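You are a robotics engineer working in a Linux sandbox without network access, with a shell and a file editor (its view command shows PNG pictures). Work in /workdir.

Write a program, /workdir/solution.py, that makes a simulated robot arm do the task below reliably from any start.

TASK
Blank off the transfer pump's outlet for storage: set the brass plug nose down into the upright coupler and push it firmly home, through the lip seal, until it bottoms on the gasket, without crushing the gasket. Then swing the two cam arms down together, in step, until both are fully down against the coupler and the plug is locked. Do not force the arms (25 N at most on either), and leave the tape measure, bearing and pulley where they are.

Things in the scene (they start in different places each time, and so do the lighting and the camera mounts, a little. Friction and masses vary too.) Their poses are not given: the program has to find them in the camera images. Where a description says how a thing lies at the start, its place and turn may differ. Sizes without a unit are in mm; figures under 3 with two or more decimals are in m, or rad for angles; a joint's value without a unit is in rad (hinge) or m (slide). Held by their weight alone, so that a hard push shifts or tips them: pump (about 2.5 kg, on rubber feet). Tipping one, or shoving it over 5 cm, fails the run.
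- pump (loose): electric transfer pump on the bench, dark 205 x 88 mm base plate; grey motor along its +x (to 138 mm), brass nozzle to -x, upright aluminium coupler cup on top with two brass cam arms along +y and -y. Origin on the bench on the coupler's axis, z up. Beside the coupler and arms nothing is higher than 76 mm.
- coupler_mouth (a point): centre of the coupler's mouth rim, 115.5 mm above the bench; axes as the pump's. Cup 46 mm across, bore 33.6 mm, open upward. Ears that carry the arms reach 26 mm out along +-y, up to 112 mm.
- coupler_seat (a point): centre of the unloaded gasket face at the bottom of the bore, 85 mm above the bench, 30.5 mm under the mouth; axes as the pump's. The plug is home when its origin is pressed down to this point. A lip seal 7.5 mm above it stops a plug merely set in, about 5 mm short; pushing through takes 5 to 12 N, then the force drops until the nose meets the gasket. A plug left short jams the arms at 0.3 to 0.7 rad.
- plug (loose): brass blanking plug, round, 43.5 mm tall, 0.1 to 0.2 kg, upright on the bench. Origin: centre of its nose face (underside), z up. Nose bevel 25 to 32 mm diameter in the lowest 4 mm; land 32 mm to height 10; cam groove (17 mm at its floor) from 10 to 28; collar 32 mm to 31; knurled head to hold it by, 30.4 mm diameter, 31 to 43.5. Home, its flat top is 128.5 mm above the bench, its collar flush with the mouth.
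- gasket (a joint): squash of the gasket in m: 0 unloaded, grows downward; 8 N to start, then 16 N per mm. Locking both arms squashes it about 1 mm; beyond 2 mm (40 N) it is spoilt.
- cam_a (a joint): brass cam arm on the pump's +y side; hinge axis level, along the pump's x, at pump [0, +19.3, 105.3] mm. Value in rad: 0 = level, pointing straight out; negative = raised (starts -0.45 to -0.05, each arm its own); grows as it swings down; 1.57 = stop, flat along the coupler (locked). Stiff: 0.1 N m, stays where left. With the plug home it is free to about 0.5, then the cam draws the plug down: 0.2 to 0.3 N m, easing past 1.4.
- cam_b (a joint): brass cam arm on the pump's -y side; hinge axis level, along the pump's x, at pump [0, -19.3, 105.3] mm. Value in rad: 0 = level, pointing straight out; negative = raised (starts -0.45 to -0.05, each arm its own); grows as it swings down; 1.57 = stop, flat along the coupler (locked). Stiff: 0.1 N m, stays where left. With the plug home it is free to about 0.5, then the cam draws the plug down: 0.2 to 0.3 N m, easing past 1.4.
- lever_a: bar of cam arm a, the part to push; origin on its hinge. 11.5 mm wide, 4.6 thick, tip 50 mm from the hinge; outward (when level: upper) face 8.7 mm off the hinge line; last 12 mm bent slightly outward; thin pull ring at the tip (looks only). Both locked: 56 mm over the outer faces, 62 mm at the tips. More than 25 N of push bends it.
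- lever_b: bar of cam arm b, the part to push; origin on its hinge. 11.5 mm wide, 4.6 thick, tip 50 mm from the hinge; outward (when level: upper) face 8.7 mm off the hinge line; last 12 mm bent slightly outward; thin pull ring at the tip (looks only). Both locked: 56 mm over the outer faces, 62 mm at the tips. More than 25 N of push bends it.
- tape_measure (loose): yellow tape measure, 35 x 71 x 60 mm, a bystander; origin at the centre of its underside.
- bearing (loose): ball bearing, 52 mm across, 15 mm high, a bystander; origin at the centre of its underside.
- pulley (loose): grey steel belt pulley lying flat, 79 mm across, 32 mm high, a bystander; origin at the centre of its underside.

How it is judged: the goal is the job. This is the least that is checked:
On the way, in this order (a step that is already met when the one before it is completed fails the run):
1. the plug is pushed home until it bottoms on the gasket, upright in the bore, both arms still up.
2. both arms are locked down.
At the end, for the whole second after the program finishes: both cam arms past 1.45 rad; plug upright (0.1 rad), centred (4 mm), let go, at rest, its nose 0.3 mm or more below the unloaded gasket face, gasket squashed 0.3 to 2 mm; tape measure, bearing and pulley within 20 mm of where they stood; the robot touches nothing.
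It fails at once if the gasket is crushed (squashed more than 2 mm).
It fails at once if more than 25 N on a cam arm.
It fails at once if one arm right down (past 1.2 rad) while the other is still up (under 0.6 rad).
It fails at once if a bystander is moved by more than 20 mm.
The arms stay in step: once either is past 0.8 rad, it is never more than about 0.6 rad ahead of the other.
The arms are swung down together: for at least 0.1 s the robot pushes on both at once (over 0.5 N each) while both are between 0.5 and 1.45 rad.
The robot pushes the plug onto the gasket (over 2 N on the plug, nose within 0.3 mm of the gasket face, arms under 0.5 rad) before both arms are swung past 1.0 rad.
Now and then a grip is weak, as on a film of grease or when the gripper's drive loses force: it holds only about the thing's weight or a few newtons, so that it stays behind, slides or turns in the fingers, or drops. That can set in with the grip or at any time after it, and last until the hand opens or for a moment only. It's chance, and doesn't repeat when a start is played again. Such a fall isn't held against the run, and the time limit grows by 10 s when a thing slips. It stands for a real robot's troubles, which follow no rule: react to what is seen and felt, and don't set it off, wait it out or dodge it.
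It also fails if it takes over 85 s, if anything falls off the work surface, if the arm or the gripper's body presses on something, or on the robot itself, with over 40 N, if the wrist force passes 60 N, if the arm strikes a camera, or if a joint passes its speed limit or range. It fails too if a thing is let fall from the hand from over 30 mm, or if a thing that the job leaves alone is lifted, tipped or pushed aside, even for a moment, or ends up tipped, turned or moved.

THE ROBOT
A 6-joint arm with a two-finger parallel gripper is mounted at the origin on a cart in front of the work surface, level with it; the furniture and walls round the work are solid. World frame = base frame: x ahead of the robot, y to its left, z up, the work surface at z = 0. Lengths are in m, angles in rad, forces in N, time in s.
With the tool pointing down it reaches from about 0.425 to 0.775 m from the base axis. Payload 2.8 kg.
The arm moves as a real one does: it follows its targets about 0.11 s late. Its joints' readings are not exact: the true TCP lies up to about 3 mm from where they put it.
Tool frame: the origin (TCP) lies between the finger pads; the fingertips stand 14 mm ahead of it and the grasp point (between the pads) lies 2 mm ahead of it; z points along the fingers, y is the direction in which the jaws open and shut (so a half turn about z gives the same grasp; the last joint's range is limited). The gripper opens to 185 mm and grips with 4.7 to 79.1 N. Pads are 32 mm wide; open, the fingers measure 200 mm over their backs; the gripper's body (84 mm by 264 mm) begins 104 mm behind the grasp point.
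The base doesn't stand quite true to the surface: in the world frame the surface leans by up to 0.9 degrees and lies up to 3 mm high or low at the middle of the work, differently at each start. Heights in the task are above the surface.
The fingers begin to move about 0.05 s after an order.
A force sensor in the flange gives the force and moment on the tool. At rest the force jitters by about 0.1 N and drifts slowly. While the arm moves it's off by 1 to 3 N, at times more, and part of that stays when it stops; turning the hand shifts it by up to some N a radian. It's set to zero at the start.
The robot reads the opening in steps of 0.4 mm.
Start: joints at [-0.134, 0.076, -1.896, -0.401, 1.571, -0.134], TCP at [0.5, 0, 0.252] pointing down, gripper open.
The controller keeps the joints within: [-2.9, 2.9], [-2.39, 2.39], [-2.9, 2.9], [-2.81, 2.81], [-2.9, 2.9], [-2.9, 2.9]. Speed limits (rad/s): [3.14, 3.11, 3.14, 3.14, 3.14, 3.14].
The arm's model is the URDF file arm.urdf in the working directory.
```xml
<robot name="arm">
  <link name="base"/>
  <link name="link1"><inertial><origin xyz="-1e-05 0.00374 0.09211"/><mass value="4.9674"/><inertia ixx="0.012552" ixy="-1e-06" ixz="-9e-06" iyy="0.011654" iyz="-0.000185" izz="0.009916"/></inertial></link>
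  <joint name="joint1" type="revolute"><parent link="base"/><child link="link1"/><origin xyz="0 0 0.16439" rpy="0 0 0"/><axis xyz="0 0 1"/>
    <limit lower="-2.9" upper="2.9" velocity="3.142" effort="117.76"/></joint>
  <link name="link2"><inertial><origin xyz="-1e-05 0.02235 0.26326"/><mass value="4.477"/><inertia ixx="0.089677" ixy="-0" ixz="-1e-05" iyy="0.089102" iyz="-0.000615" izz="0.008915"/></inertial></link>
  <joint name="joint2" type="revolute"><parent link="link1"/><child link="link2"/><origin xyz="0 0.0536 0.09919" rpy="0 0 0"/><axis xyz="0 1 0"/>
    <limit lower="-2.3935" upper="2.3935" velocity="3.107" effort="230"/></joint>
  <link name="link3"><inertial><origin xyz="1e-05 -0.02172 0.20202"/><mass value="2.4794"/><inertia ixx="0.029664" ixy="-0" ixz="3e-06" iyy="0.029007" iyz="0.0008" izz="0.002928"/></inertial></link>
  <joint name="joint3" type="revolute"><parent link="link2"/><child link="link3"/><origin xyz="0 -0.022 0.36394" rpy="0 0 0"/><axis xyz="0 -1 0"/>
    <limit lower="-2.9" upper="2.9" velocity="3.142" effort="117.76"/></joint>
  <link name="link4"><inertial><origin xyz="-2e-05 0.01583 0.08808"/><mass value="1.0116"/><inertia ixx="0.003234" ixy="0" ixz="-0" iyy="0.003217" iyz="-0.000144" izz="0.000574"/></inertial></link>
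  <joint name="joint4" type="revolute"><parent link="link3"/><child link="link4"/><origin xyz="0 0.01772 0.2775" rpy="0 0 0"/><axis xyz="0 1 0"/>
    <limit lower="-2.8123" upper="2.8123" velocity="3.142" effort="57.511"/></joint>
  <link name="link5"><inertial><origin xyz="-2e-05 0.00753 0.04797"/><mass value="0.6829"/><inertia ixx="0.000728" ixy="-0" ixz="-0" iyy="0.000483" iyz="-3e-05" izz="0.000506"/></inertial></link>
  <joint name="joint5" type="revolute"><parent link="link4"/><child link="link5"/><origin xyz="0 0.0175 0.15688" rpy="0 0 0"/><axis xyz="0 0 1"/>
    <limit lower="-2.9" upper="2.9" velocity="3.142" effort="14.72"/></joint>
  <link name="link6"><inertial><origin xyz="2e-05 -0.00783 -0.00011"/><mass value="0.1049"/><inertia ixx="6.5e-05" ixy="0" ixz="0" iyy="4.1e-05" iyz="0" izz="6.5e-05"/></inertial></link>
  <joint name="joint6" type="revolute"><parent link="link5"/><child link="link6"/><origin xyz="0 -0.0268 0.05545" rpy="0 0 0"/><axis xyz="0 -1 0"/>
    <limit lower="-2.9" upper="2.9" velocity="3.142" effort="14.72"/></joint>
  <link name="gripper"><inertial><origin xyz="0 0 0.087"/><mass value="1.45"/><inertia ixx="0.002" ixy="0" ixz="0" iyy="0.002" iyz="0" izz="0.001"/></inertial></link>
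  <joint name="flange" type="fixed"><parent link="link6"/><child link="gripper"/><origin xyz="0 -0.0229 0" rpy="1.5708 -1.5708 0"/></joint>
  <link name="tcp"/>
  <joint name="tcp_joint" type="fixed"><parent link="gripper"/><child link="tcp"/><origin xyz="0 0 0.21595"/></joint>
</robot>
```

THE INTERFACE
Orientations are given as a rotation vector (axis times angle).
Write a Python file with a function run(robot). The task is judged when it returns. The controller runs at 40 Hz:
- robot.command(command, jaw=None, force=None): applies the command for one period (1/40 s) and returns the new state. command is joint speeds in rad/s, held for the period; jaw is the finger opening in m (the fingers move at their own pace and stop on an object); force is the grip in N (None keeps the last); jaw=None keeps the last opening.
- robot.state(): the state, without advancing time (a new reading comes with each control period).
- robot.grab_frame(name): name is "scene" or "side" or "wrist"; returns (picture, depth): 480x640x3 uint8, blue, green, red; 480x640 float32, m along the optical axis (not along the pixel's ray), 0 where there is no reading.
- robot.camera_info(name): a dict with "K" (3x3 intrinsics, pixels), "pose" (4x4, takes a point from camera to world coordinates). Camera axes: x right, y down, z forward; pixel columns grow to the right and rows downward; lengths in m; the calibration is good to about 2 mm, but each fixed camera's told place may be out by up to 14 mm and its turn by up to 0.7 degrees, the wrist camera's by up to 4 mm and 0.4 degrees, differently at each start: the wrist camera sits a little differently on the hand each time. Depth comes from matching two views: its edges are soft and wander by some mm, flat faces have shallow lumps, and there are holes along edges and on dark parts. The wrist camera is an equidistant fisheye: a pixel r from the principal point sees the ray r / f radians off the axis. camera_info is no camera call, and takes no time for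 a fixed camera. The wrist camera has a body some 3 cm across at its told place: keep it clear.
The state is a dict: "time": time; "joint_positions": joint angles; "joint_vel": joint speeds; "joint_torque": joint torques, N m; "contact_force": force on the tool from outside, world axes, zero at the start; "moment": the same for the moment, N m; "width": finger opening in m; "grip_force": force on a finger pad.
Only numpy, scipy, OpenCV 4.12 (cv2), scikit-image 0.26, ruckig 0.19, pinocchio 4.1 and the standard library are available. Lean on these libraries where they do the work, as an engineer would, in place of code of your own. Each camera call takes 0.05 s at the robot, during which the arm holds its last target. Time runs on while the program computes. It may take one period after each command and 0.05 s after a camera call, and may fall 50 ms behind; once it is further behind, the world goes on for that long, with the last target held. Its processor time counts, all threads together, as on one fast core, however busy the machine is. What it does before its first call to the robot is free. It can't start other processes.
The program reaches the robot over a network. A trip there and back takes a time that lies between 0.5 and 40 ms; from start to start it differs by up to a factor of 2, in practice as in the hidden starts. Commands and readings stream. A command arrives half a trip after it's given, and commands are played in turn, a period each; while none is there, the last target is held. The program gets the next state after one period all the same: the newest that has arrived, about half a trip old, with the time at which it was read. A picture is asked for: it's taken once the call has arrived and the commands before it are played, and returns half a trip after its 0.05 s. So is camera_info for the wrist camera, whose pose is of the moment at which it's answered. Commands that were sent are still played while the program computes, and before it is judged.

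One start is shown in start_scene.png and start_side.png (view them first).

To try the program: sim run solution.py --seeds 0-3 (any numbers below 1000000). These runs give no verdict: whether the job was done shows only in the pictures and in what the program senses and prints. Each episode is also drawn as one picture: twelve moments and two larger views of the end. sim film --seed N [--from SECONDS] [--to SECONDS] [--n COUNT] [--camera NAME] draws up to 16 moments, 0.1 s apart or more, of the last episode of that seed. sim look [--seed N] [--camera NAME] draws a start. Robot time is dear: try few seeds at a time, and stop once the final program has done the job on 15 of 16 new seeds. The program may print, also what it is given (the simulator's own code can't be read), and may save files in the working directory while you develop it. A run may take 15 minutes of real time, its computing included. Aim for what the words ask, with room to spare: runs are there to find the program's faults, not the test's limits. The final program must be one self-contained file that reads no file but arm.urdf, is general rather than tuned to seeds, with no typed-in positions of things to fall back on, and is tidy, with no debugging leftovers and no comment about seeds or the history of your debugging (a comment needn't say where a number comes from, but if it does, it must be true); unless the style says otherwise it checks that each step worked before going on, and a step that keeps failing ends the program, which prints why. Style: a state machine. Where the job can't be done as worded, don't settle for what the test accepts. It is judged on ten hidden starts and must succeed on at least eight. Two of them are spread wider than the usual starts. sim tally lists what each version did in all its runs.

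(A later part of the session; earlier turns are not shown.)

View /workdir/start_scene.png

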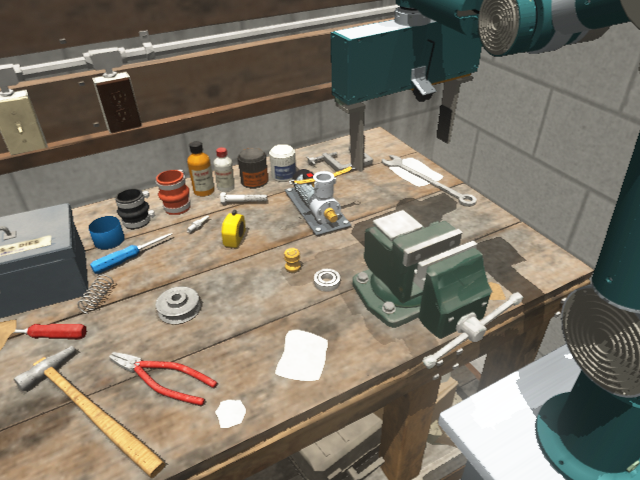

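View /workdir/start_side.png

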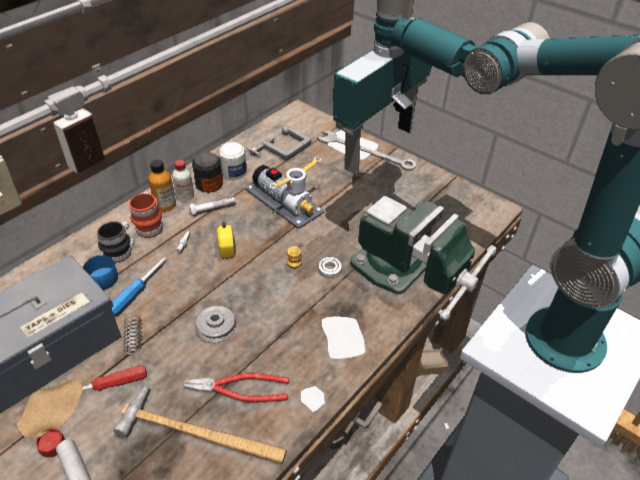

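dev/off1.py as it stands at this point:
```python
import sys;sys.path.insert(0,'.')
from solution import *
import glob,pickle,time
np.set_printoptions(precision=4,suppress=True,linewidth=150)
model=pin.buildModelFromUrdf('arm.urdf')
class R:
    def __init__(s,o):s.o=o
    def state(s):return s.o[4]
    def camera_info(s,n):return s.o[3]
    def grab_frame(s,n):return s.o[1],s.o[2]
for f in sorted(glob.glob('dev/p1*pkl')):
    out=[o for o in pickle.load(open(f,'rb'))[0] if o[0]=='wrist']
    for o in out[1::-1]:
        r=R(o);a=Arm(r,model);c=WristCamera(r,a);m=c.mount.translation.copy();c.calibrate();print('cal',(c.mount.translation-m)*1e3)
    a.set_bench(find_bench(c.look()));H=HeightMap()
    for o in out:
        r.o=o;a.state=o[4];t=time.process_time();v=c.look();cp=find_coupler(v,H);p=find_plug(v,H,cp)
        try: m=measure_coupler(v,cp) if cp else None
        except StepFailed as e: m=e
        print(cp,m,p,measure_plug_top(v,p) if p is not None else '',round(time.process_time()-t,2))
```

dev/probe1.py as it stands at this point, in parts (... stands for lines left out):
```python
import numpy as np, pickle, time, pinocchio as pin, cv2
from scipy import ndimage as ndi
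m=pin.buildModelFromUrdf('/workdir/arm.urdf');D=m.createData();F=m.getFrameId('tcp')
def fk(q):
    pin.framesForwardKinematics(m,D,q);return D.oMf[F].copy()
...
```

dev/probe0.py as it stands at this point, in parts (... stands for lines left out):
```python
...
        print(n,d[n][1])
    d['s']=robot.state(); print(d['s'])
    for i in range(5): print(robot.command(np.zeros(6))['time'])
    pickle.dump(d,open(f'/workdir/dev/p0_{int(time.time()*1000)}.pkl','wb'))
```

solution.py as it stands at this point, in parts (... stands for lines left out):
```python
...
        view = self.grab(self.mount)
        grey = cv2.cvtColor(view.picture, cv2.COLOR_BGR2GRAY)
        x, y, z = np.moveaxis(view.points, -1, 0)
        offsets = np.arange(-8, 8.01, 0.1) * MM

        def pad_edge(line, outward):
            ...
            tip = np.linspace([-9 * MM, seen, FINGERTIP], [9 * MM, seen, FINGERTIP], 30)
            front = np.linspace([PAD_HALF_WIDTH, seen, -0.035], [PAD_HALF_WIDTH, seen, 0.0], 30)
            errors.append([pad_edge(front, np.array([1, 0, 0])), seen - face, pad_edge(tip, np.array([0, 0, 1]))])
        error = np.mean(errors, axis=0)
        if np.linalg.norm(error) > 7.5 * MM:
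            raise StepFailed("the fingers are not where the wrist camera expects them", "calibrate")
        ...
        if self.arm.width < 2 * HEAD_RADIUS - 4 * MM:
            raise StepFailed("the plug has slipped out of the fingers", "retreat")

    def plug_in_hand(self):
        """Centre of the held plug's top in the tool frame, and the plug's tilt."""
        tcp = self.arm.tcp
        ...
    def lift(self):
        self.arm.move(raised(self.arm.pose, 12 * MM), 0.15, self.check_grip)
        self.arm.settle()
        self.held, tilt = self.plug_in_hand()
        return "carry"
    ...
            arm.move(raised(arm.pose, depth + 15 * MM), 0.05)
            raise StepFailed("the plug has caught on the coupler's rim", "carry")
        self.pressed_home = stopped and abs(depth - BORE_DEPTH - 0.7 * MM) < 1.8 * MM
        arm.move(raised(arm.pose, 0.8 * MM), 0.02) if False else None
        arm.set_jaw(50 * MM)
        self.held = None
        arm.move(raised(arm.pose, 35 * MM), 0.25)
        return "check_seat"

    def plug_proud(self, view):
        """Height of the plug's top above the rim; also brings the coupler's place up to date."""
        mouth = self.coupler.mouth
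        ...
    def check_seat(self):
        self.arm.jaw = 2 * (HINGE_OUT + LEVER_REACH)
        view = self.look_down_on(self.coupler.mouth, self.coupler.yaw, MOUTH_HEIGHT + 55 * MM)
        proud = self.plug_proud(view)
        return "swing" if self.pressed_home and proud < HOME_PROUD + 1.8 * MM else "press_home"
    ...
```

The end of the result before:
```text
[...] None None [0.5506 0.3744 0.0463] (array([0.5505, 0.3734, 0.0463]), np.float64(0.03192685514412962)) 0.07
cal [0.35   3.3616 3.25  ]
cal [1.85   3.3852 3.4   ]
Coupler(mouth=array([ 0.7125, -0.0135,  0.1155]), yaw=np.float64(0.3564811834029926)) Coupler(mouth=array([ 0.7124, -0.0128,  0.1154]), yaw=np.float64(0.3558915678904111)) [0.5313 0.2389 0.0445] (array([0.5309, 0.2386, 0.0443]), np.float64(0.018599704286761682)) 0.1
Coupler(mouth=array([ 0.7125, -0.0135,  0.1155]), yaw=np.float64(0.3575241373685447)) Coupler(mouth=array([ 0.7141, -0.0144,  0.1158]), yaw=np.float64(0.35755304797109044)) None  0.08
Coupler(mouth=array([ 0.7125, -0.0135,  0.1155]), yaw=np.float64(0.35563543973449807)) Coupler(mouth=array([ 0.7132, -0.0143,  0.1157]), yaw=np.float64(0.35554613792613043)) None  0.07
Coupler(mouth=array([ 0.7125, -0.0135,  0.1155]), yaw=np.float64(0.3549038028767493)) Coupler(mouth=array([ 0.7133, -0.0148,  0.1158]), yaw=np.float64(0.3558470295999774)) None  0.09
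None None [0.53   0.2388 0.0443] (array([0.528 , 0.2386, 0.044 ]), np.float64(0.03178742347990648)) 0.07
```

```bash
cd /workdir; python - <<'E'
s=open('solution.py').read()
a=s.index('        offsets = np.arange(-8, 8.01');b=s.index('        error = np.mean(errors')
s=s[:a]+'''        along = FINGERTIP + np.arange(-10, 10, 0.1) * MM
        errors = []
        for side in (1, -1):
            out = side * y - self.arm.width / 2
            finger = (view.depth > 0) & (np.abs(out) < 15 * MM) & (np.abs(x) < 25 * MM) & (z > -0.08) & (z < 0)
            pad = finger & (np.abs(x) < 9 * MM) & (z > -0.03)
            if pad.sum() < 50:
                raise StepFailed("the wrist camera does not see the fingers", "calibrate")
            face = np.median(out[pad])
            front = np.median(x[finger & (out > face + 4 * MM) & (out < face + 8 * MM)])
            across = np.linspace(-9 * MM, 9 * MM, 30)[:, None]
            on_pad = np.dstack(np.broadcast_arrays(across, side * (self.arm.width / 2 + face), along))
            profile = np.median(view.sample(grey, on_pad, cv2.INTER_LINEAR), axis=0)
            tip = along[np.argmax(ndimage.gaussian_filter1d(profile, 8, order=1))]
            errors.append([front - PAD_HALF_WIDTH, side * face, tip - FINGERTIP])
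        print(np.array(errors)*1e3)#DBG
'''+s[b:]
s=s.replace("        arm.move(raised(arm.pose, 0.8 * MM), 0.02) if False else None\n","")
open('solution.py','w').write(s)
E
python dev/off1.py | grep -v Coupler
cat > dev/wrap.py <<'E'
import sys,pickle,time,os,numpy as np
sys.path.insert(0,'/workdir')
import solution as S
np.set_printoptions(precision=4,suppress=True,linewidth=150)
class Rec:
    def __init__(s,r):s.r=r;s.log=[];s.frames=[];s.job=None;s.tag=''
    def state(s):return s.r.state()
    def camera_info(s,n):return s.r.camera_info(n)
    def grab_frame(s,n):
        f=s.r.grab_frame(n)
        if n=='wrist':s.frames.append((s.tag,f[0],f[1],s.r.state(),s.job.arm.bench.homogeneous.copy(),s.job.camera.mount.homogeneous.copy()))
        return f
    def command(s,c,jaw=None,force=None):
        st=s.r.command(c,jaw=jaw,force=force);a=s.job.arm
        s.log.append((s.tag,st['time'],*a.pose,*a.forward(st['joint_positions']).translation,*(a.bench.rotation.T@st['contact_force']-a.force_zero),jaw,st['width'],st['grip_force']))
        return st
STATES=[n for n in 'calibrate survey locate_coupler grasp lift carry insert check_seat press_home swing unhand check_lock retreat find_again put_back turn_over let_go stand_up'.split() if hasattr(S.Job,n)]
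def go(robot,patch=None):
    r=Rec(robot);job=S.Job(r,S.pin.buildModelFromUrdf('/workdir/arm.urdf'));r.job=job
    if patch:patch(job)
    for n in STATES:
        def w(f=getattr(job,n),n=n):
            r.tag=n;return f()
        setattr(job,n,w)
    for n in('plug_proud','plug_in_hand'):
        def w(*a,f=getattr(job,n),n=n):
            x=f(*a);print('      ',n,x,job.coupler.mouth);return x
        setattr(job,n,w)
    try: job.run()
    finally:
        print('mount',job.camera.mount.translation,'coupler',job.coupler,'plug',job.plug)
        name=f'/workdir/dev/r_{int(time.time()*1000)%10**8}.pkl';print(name)
        pickle.dump((r.log,r.frames,job.camera.intrinsics),open(name,'wb'))
def run(robot):go(robot)
E
cat > dev/w_press.py <<'E'
import sys;sys.path.insert(0,'/workdir/dev')
import wrap
def patch(job):
    f=job.insert
    def ins():
        x=f();print('pressed',job.pressed_home);job.pressed_home=False;return x
    job.insert=ins
def run(robot):wrap.go(robot,patch)
E
sim run dev/w_press.py --seeds 1
```

```text
[[-0.5343 -1.0815 -4.5   ]
 [-0.6482 -0.6136 -4.6   ]]
cal [0.5913 0.8476 4.55  ]
[[-0.5516 -1.1053 -4.4   ]
 [-0.5983 -0.7296 -4.3   ]]
cal [0.575  0.9174 4.35  ]
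[[-4.1052 -0.2506 -2.4   ]
 [-3.4396 -0.0822 -1.    ]]
cal [3.7724 0.1664 1.7   ]
[[-4.2086  0.0561 -2.    ]
 [-3.401  -0.05   -1.1   ]]
cal [ 3.8048 -0.0031  1.55  ]
None None [0.5501 0.3745 0.0464] (array([0.55  , 0.3735, 0.0463]), np.float64(0.03193553420601537)) 0.07
[[-2.2081 -3.4222 -2.    ]
 [-2.421  -3.2243 -3.    ]]
cal [2.3145 3.3232 2.5   ]
[[-2.3453 -3.3812 -2.1   ]
 [-2.379  -3.2857 -3.1   ]]
cal [2.3621 3.3335 2.6   ]
None None [0.5295 0.2387 0.0443] (array([0.5274, 0.2385, 0.044 ]), np.float64(0.031786932904499104)) 0.06
seed 1: ran (40.89 s, 0.54 s of it while the program computed)
  peaks (forces smoothed over 0.04 s; joint_speed as a share of its limit): {'wrist_N': 27.19, 'joint_speed': 0.68}
  printed:
      0.0 s  calibrate
    [[-2.29   -3.3945 -2.    ]
     [-2.4332 -3.1841 -3.1   ]]
      0.1 s  survey
      0.1 s  locate_coupler
      2.1 s  grasp
      6.2 s  lift
           plug_in_hand (array([ 0.0042, -0.0004,  0.0044]), np.float64(0.01921009578795365)) [ 0.7139 -0.0152  0.1149]
      6.9 s  carry
           plug_in_hand (array([ 0.004 , -0.0004,  0.0045]), np.float64(0.02094703798694701)) [ 0.7139 -0.0152  0.1149]
      9.2 s  insert
             insert failed: the hand bumped into something
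     12.9 s  retreat
     14.2 s  survey
             survey failed: the plug is nowhere to be seen
     22.9 s  survey
             survey failed: the plug is nowhere to be seen
     31.2 s  survey
             survey failed: the plug is nowhere to be seen
    Giving up in 'survey': the plug is nowhere to be seen
    mount [ 0.0678 -0.0072 -0.1936] coupler Coupler(mouth=array([ 0.7125, -0.0135,  0.1155]), yaw=np.float64(0.3569657351350102)) plug None
    /workdir/dev/r_14644238.pkl
seed 1 drawn, picture: /workdir/pics/film_6_1.png
1 run
```

View /workdir/pics/film_6_1.png

```bash
cd /workdir; cat > dev/show.py <<'E'
import sys,pickle,numpy as np,cv2
log,frames,K=pickle.load(open(sys.argv[1],'rb'))
t0,t1,st=map(float,sys.argv[2:5]) if len(sys.argv)>4 else (0,0,1)
for l in [l for l in log if t0<=l[1]<t1][::int(st)]:
    print(f"{l[0]:10s} {l[1]:6.2f} cmd {l[2]*1e3:6.1f} {l[3]*1e3:6.1f} {l[4]*1e3:6.1f} act {l[7]*1e3:6.1f} {l[8]*1e3:6.1f} {l[9]*1e3:6.1f} F {l[10]:5.1f} {l[11]:5.1f} {l[12]:5.1f} jaw {l[13]*1e3:5.1f} {l[14]*1e3:5.1f} g {l[15]:4.1f}")
ims=[]
for f in frames[:16]:
    im=f[1][:360].copy();cv2.putText(im,f"{f[0]} {f[3]['time']:.1f}",(5,20),0,.7,(255,255,255),2);ims.append(im)
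n=3 if len(ims)<=12 else 4
while len(ims)%n:ims.append(ims[0]*0)
cv2.imwrite('m.png',np.vstack([np.hstack(ims[i:i+n]) for i in range(0,len(ims),n)]))
E
python dev/show.py dev/r_14644238.pkl 4.5 13.5 3
```

View /workdir/m.png

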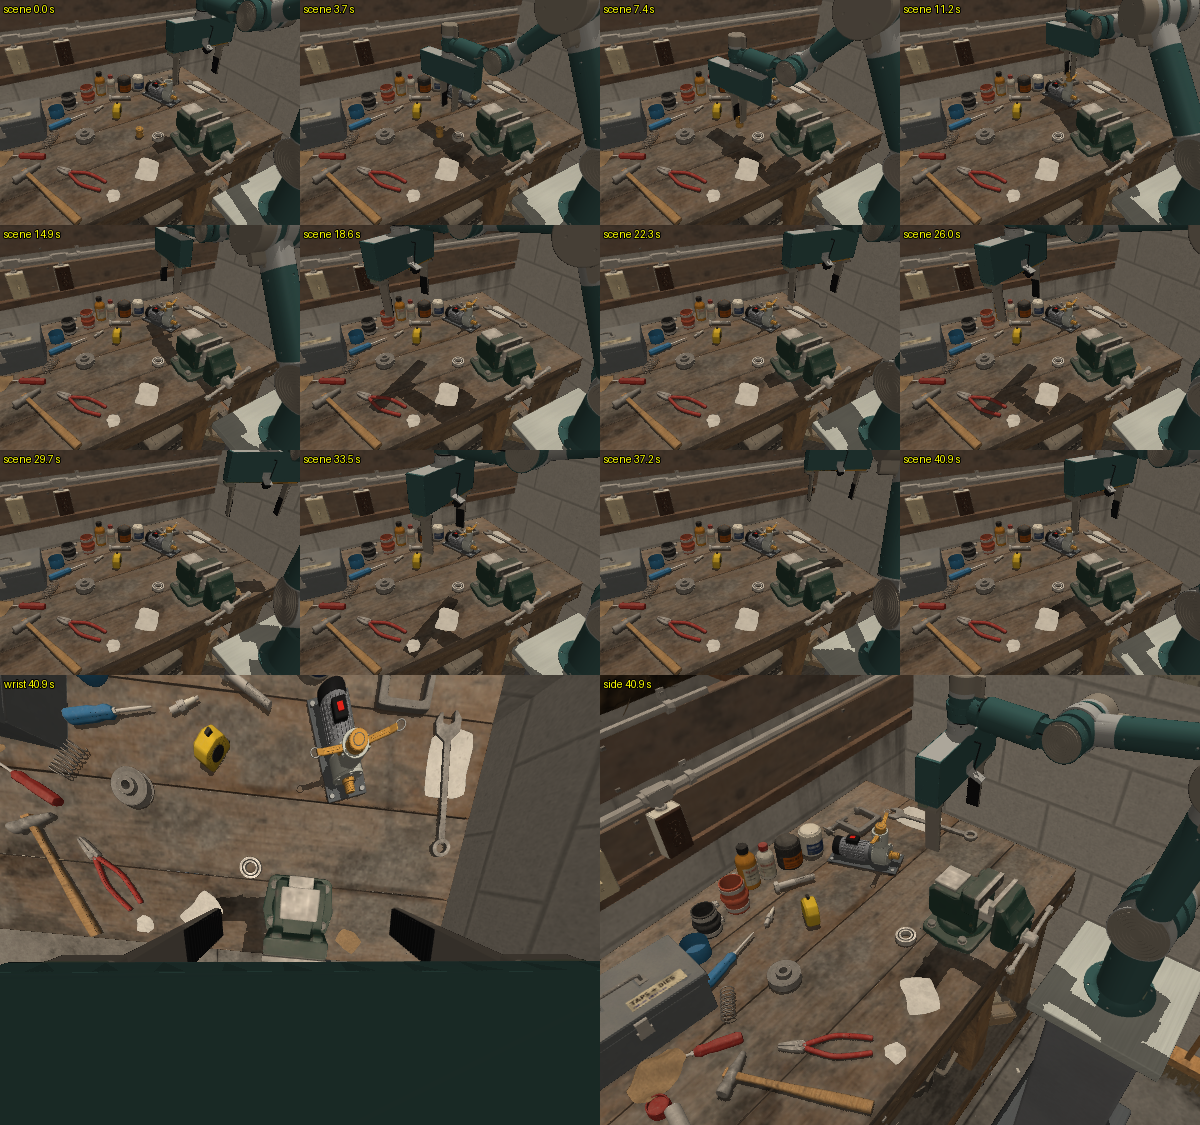

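```text
grasp        4.51 cmd  540.1  217.7   89.7 act  550.5  198.1   92.2 F   0.4   5.0   0.0 jaw  50.0  50.1 g  0.0
grasp        4.58 cmd  533.6  231.1   88.5 act  542.3  214.4   90.5 F  -0.1   5.6   0.5 jaw  50.0  50.1 g  0.0
grasp        4.66 cmd  530.7  237.2   87.9 act  535.3  228.7   89.6 F  -0.3   6.9  -0.5 jaw  50.0  50.1 g  0.0
grasp        4.73 cmd  530.3  238.1   87.9 act  531.5  236.8   89.3 F  -0.6   7.2   0.2 jaw  50.0  50.1 g  0.0
grasp        4.81 cmd  530.3  238.1   87.7 act  530.7  239.1   89.3 F  -0.1   6.3   0.3 jaw  50.0  50.1 g  0.0
grasp        4.88 cmd  530.3  238.1   85.9 act  530.8  239.2   89.1 F  -0.1   5.5   0.2 jaw  50.0  50.1 g  0.0
grasp        4.96 cmd  530.3  238.1   80.2 act  531.3  239.4   87.8 F  -0.4   5.0   1.0 jaw  50.0  50.1 g  0.0
grasp        5.03 cmd  530.3  238.1   71.2 act  531.7  239.5   83.2 F  -0.2   5.6   1.9 jaw  50.0  50.1 g  0.0
grasp        5.11 cmd  530.3  238.1   61.3 act  531.5  239.4   74.6 F   0.1   5.8   1.0 jaw  50.0  50.1 g  0.0
grasp        5.18 cmd  530.3  238.1   53.2 act  530.8  239.1   64.2 F  -0.1   5.8   0.6 jaw  50.0  50.1 g  0.0
grasp        5.26 cmd  530.3  238.1   48.9 act  529.9  238.8   54.7 F  -0.2   6.2  -1.4 jaw  50.0  50.1 g  0.0
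grasp        5.33 cmd  530.3  238.1   47.9 act  529.3  238.6   48.9 F  -0.6   5.8  -1.2 jaw  50.0  50.1 g  0.0
grasp        5.41 cmd  530.3  238.1   47.9 act  529.6  238.7   47.4 F  -0.3   5.3  -0.4 jaw  50.0  50.1 g  0.0
grasp        5.48 cmd  530.3  238.1   47.9 act  530.2  238.9   47.9 F  -0.2   5.8   0.1 jaw  50.0  50.1 g  0.0
grasp        5.56 cmd  530.3  238.1   47.9 act  530.3  238.9   47.9 F  -0.0   5.5   0.3 jaw  50.0  50.1 g  0.0
grasp        5.63 cmd  530.3  237.7   47.8 act  530.3  238.9   48.0 F   0.0   5.7   0.2 jaw  50.0  50.1 g  0.0
grasp        5.71 cmd  530.3  237.2   47.8 act  530.5  238.8   48.0 F  -0.3   5.6   0.0 jaw  50.0  50.1 g  0.0
grasp        5.78 cmd  530.3  237.2   47.8 act  530.8  238.4   48.1 F  -0.0   5.4   0.1 jaw  50.0  50.1 g  0.0
grasp        5.86 cmd  530.3  237.2   47.8 act  530.8  238.0   48.0 F  -0.2   5.4  -0.0 jaw  50.0  50.1 g  0.0
grasp        5.93 cmd  530.3  237.2   47.8 act  530.6  237.8   47.8 F  -0.3   5.7   0.0 jaw   0.0  50.1 g  0.0
grasp        6.01 cmd  530.3  237.2   47.8 act  530.6  237.7   47.8 F  -0.5   5.8   0.1 jaw   0.0  46.9 g  0.0
grasp        6.08 cmd  530.3  237.2   47.8 act  530.6  237.6   47.8 F  -0.3   5.6   0.3 jaw   0.0  35.5 g  0.0
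grasp        6.16 cmd  530.3  237.2   47.8 act  530.6  237.6   47.8 F  -0.1   5.9   0.5 jaw   0.0  29.1 g 50.0
grasp        6.23 cmd  530.3  237.2   47.8 act  530.6  237.5   47.8 F  -0.2   6.2   0.1 jaw   0.0  29.1 g 50.0
lift         6.31 cmd  530.3  237.2   47.9 act  530.7  237.5   47.9 F  -0.4   5.8  -1.1 jaw   0.0  29.1 g 50.0
lift         6.38 cmd  530.3  237.2   49.3 act  530.8  237.5   48.3 F  -0.8   5.8  -2.0 jaw   0.0  29.1 g 50.0
lift         6.46 cmd  530.3  237.2   52.7 act  531.3  237.7   50.0 F   0.3   6.0  -1.3 jaw   0.0  29.1 g 50.0
lift         6.53 cmd  530.3  237.2   56.7 act  530.3  237.4   52.2 F   0.0   5.9  -2.1 jaw   0.0  29.1 g 50.0
lift         6.61 cmd  530.3  237.2   59.3 act  529.2  237.0   55.3 F  -0.1   5.7  -1.8 jaw   0.0  29.1 g 50.0
lift         6.68 cmd  530.3  237.2   59.8 act  529.1  237.0   58.4 F  -0.8   5.4  -1.4 jaw   0.0  29.1 g 50.0
lift         6.76 cmd  530.3  237.2   59.8 act  529.9  237.3   60.3 F  -0.1   5.6  -0.9 jaw   0.0  29.1 g 50.0
lift         6.83 cmd  530.3  237.2   59.8 act  530.3  237.4   60.6 F  -0.0   5.7  -1.7 jaw   0.0  29.1 g 50.0
carry        6.97 cmd  530.3  237.2   59.8 act  530.6  237.3   60.8 F  -0.2   5.8  -1.5 jaw   0.0  29.1 g 50.0
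carry        7.05 cmd  530.3  237.2   60.4 act  530.7  237.4   60.9 F   0.3   5.5  -1.7 jaw   0.0  29.1 g 50.0
carry        7.12 cmd  530.3  237.2   64.9 act  530.4  237.3   60.8 F   0.0   5.8  -1.8 jaw   0.0  29.1 g 50.0
carry        7.20 cmd  530.3  237.2   75.7 act  529.2  236.9   63.0 F  -0.5   5.5  -3.9 jaw   0.0  29.1 g 50.0
carry        7.28 cmd  530.3  237.2   93.2 act  528.5  236.7   71.7 F   0.2   5.0  -4.2 jaw   0.0  29.1 g 50.0
carry        7.35 cmd  530.3  237.2  114.8 act  528.5  236.8   87.4 F  -1.2   4.9  -3.4 jaw   0.0  29.1 g 50.0
carry        7.42 cmd  530.3  237.2  137.3 act  529.1  237.0  108.6 F  -0.3   5.5  -2.4 jaw   0.0  29.1 g 50.0
carry        7.50 cmd  530.3  237.2  158.1 act  530.0  237.4  132.1 F  -0.1   5.3  -0.6 jaw   0.0  29.1 g 50.0
carry        7.58 cmd  530.3  237.2  173.8 act  530.9  237.8  154.5 F  -0.5   5.4  -0.3 jaw   0.0  29.1 g 50.0
carry        7.65 cmd  530.3  237.2  182.8 act  531.8  238.1  172.5 F  -0.4   5.0   0.5 jaw   0.0  29.1 g 50.0
carry        7.72 cmd  530.3  237.2  185.7 act  532.2  238.3  183.8 F   0.3   5.5   0.7 jaw   0.0  29.1 g 50.0
carry        7.80 cmd  530.3  237.2  186.0 act  532.0  238.1  187.9 F  -0.2   5.7   0.6 jaw   0.0  29.1 g 50.0
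carry        7.88 cmd  530.7  236.6  186.0 act  531.0  237.5  187.3 F  -0.1   5.8  -2.4 jaw   0.0  29.1 g 50.0
carry        7.95 cmd  533.9  232.2  186.0 act  531.0  236.5  186.9 F  -0.3   6.4  -1.6 jaw   0.0  29.1 g 50.0
carry        8.03 cmd  541.8  221.3  186.1 act  533.6  232.6  187.6 F  -2.0   8.3  -1.3 jaw   0.0  29.1 g 50.0
carry        8.10 cmd  554.4  203.9  186.2 act  540.9  223.2  188.2 F  -2.2   7.9  -0.9 jaw   0.0  29.1 g 50.0
carry        8.18 cmd  570.1  182.2  186.4 act  552.5  207.4  188.3 F  -1.4   7.3  -1.1 jaw   0.0  29.1 g 50.0
carry        8.25 cmd  586.4  159.7  186.5 act  567.4  186.8  188.3 F  -1.6   6.6  -1.6 jaw   0.0  29.1 g 50.0
carry        8.32 cmd  602.6  137.2  186.7 act  583.6  164.2  188.4 F  -0.9   6.6  -1.4 jaw   0.0  29.1 g 50.0
carry        8.40 cmd  618.9  114.7  186.8 act  600.0  141.3  188.5 F   0.5   5.8  -0.9 jaw   0.0  29.1 g 50.0
carry        8.47 cmd  635.2   92.2  187.0 act  616.3  118.5  188.6 F   0.4   6.1  -2.4 jaw   0.0  29.1 g 50.0
carry        8.55 cmd  651.5   69.7  187.2 act  632.5   95.9  188.7 F  -0.6   6.6  -1.3 jaw   0.0  29.1 g 50.0
carry        8.62 cmd  667.8   47.2  187.3 act  648.7   73.3  188.9 F   0.2   6.6  -1.3 jaw   0.0  29.1 g 50.0
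carry        8.70 cmd  684.0   24.9  187.5 act  664.9   50.8  189.0 F  -0.1   5.7  -2.0 jaw   0.0  29.1 g 50.0
carry        8.78 cmd  698.5    4.9  187.6 act  681.0   28.4  189.2 F   0.3   5.1  -1.7 jaw   0.0  29.1 g 50.0
carry        8.85 cmd  708.8   -9.4  187.7 act  695.7    7.9  189.3 F   1.1   4.1  -1.3 jaw   0.0  29.1 g 50.0
carry        8.93 cmd  714.2  -16.9  187.8 act  707.0   -8.1  189.2 F   0.7   4.1  -1.9 jaw   0.0  29.1 g 50.0
carry        9.00 cmd  715.7  -18.9  187.8 act  713.5  -17.6  189.0 F   1.1   3.7  -1.5 jaw   0.0  29.1 g 50.0
carry        9.07 cmd  715.8  -19.0  187.8 act  715.9  -20.9  188.8 F   0.4   4.4  -1.5 jaw   0.0  29.1 g 50.0
carry        9.15 cmd  715.8  -19.0  187.8 act  715.9  -21.0  188.8 F   0.2   5.4  -0.7 jaw   0.0  29.1 g 50.0
carry        9.22 cmd  715.8  -19.0  187.8 act  715.7  -20.9  188.6 F   0.1   5.5  -1.1 jaw   0.0  29.1 g 50.0
insert       9.36 cmd  715.8  -19.0  187.7 act  715.7  -20.9  188.6 F  -0.2   5.6  -1.4 jaw   0.0  29.1 g 50.0
insert       9.43 cmd  715.8  -19.0  186.3 act  715.7  -20.9  188.6 F   0.1   5.9  -1.3 jaw   0.0  29.1 g 50.0
insert       9.51 cmd  715.7  -19.0  182.2 act  715.8  -20.6  188.2 F  -1.0   5.8  -1.7 jaw   0.0  29.1 g 50.0
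insert       9.58 cmd  715.7  -18.9  176.3 act  717.8  -20.3  187.3 F  -0.1   6.2   0.7 jaw   0.0  29.1 g 50.0
insert       9.66 cmd  715.7  -18.9  170.6 act  718.0  -20.0  182.0 F   0.1   5.3  -0.2 jaw   0.0  29.1 g 50.0
insert       9.73 cmd  715.7  -18.8  166.9 act  716.8  -19.5  174.1 F   0.1   5.6  -1.4 jaw   0.0  29.1 g 50.0
insert       9.81 cmd  715.7  -18.8  165.9 act  715.7  -19.1  168.0 F  -0.0   5.4  -2.0 jaw   0.0  29.1 g 50.0
insert       9.88 cmd  715.7  -18.8  165.9 act  715.5  -19.0  165.9 F  -0.2   5.6  -2.2 jaw   0.0  29.1 g 50.0
insert       9.96 cmd  715.7  -18.8  165.9 act  716.1  -19.0  166.2 F  -0.2   5.4  -1.0 jaw   0.0  29.1 g 50.0
insert      10.03 cmd  715.7  -18.8  165.9 act  716.2  -19.0  166.3 F  -0.2   5.6  -1.5 jaw   0.0  29.1 g 50.0
insert      10.11 cmd  715.6  -18.8  165.8 act  716.2  -19.0  166.3 F  -0.5   5.6  -1.2 jaw   0.0  29.1 g 50.0
insert      10.18 cmd  715.2  -18.6  165.4 act  716.3  -19.0  166.3 F   0.2   5.7  -0.9 jaw   0.0  29.1 g 50.0
insert      10.26 cmd  715.2  -18.6  165.4 act  715.8  -18.9  165.5 F   0.1   5.7  -1.4 jaw   0.0  29.1 g 50.0
insert      10.33 cmd  715.2  -18.6  165.4 act  715.5  -18.8  165.0 F  -0.1   5.7  -1.6 jaw   0.0  29.1 g 50.0
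insert      10.41 cmd  715.2  -18.6  165.4 act  715.5  -18.8  165.0 F   0.0   5.7  -1.1 jaw   0.0  29.1 g 50.0
insert      10.48 cmd  715.2  -18.6  165.4 act  715.5  -18.8  165.0 F  -0.1   5.6  -1.0 jaw   0.0  29.1 g 50.0
insert      10.56 cmd  715.2  -18.6  165.2 act  715.5  -18.8  165.0 F   0.1  -0.1  -0.3 jaw   0.0  29.1 g 50.0
insert      10.63 cmd  715.2  -18.6  164.7 act  715.7  -18.8  165.1 F   0.1  -0.0  -0.3 jaw   0.0  29.1 g 50.0
insert      10.71 cmd  715.2  -18.6  164.2 act  715.7  -18.7  165.0 F   0.1  -0.0  -0.2 jaw   0.0  29.1 g 50.0
insert      10.78 cmd  715.2  -18.6  163.7 act  715.6  -18.7  164.7 F   0.1   0.2  -0.3 jaw   0.0  29.1 g 50.0
insert      10.86 cmd  715.2  -18.6  163.1 act  715.6  -18.7  164.5 F   0.3   0.1  -0.0 jaw   0.0  29.1 g 50.0
insert      10.93 cmd  715.2  -18.6  162.6 act  715.7  -18.7  164.4 F  -0.0  -0.3  -0.2 jaw   0.0  29.1 g 50.0
insert      11.01 cmd  715.2  -18.6  162.1 act  715.8  -18.7  164.3 F  -0.0  -0.1  -0.3 jaw   0.0  29.1 g 50.0
insert      11.08 cmd  715.2  -18.6  161.6 act  715.8  -18.7  164.2 F  -0.1   0.2   0.2 jaw   0.0  29.1 g 50.0
insert      11.16 cmd  715.2  -18.6  161.0 act  715.9  -18.7  164.1 F   0.2   0.1  -0.5 jaw   0.0  29.1 g 50.0
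insert      11.23 cmd  715.2  -18.6  160.5 act  716.0  -18.7  164.0 F  -0.0  -0.3  -0.1 jaw   0.0  29.1 g 50.0
insert      11.31 cmd  715.2  -18.6  160.0 act  716.0  -18.7  163.7 F  -0.0  -0.0  -0.1 jaw   0.0  29.1 g 50.0
insert      11.38 cmd  715.2  -18.6  159.5 act  716.0  -18.7  162.8 F   0.4   0.0   0.2 jaw   0.0  29.1 g 50.0
insert      11.46 cmd  715.2  -18.6  158.9 act  715.8  -18.7  161.6 F  -0.0  -0.1   0.0 jaw   0.0  29.1 g 50.0
insert      11.53 cmd  715.2  -18.6  158.4 act  715.8  -18.5  160.6 F  -0.6   0.5   1.5 jaw   0.0  29.1 g 50.0
insert      11.61 cmd  715.2  -18.6  157.9 act  715.9  -18.4  160.1 F  -2.4   1.8   3.7 jaw   0.0  29.1 g 50.0
insert      11.68 cmd  715.1  -18.6  157.4 act  716.0  -18.2  159.8 F  -3.6   1.7   5.3 jaw   0.0  29.1 g 50.0
insert      11.76 cmd  715.0  -18.5  157.2 act  716.1  -18.0  159.6 F  -5.4   2.4   8.5 jaw   0.0  29.1 g 50.0
insert      11.83 cmd  714.9  -18.5  156.9 act  716.1  -18.0  159.5 F  -7.0   2.1  10.6 jaw   0.0  29.1 g 50.0
insert      11.91 cmd  714.6  -18.4  156.7 act  716.1  -17.9  159.4 F  -8.5   2.4  13.6 jaw   0.0  29.1 g 50.0
insert      11.98 cmd  714.3  -18.3  156.6 act  716.2  -17.8  159.2 F -10.1   2.2  17.2 jaw   0.0  29.1 g 50.0
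insert      12.06 cmd  713.9  -18.2  156.5 act  716.2  -17.7  159.1 F -12.4   2.7  22.0 jaw   0.0  29.1 g 50.0
insert      12.13 cmd  713.9  -18.2  156.5 act  716.2  -17.7  158.9 F -13.8   2.7  24.5 jaw   0.0  29.1 g 50.0
insert      12.21 cmd  713.9  -18.2  156.5 act  716.2  -17.6  158.9 F -13.5   3.3  24.3 jaw   0.0  29.1 g 50.0
insert      12.28 cmd  713.9  -18.2  156.5 act  716.1  -17.5  158.8 F -13.2   3.0  24.2 jaw   0.0  29.1 g 50.0
insert      12.36 cmd  713.9  -18.2  156.5 act  716.1  -17.5  158.8 F -13.3   3.2  24.2 jaw   0.0  29.1 g 50.0
insert      12.43 cmd  713.9  -18.2  156.9 act  716.1  -17.5  158.8 F -13.4   2.7  24.3 jaw   0.0  29.1 g 50.0
insert      12.51 cmd  713.9  -18.2  158.4 act  716.1  -17.5  158.8 F -12.6   2.8  22.7 jaw   0.0  29.1 g 50.0
insert      12.58 cmd  713.9  -18.2  160.9 act  716.0  -17.6  159.1 F  -8.0   2.0  15.4 jaw   0.0  29.1 g 50.0
insert      12.66 cmd  713.9  -18.2  163.2 act  714.9  -17.4  158.9 F   1.0   1.9   5.1 jaw   0.0  29.1 g 50.0
insert      12.73 cmd  713.9  -18.2  160.0 act  713.6  -17.2  158.1 F   2.7   1.7  -0.5 jaw   0.0  29.1 g 50.0
insert      12.81 cmd  713.9  -18.2  157.8 act  713.6  -17.3  158.1 F   2.8   1.5  -0.5 jaw   0.0  29.1 g 50.0
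insert      12.88 cmd  713.9  -18.2  156.7 act  713.9  -17.3  158.3 F   0.2   0.3  -0.5 jaw   0.0  29.1 g 50.0
retreat     12.96 cmd  713.9  -18.2  156.6 act  714.8  -17.5  159.0 F   0.2   0.3   0.4 jaw  50.0  29.8 g  4.9
retreat     13.03 cmd  713.9  -18.2  156.6 act  715.1  -17.5  159.1 F   0.1  -0.2   1.4 jaw  50.0  39.4 g  0.0
retreat     13.11 cmd  713.9  -18.2  156.6 act  715.0  -17.5  158.9 F  -0.1  -0.0   1.3 jaw  50.0  47.6 g  0.0
retreat     13.18 cmd  713.9  -18.2  156.6 act  714.8  -17.5  158.7 F  -0.1  -0.2   1.2 jaw  50.0  49.7 g  0.0
retreat     13.26 cmd  713.9  -18.2  156.6 act  714.7  -17.5  158.5 F  -0.2   0.0   1.2 jaw  50.0  50.1 g  0.0
retreat     13.33 cmd  713.9  -18.2  156.6 act  714.7  -17.5  158.5 F  -0.1   0.0   1.3 jaw  50.0  50.1 g  0.0
retreat     13.41 cmd  713.9  -18.2  156.6 act  714.7  -17.4  158.4 F  -0.2  -0.3   1.2 jaw  50.0  50.1 g  0.0
retreat     13.48 cmd  713.9  -18.2  158.1 act  714.6  -17.5  158.2 F  -0.1  -0.2   1.2 jaw  50.0  50.1 g  0.0
```

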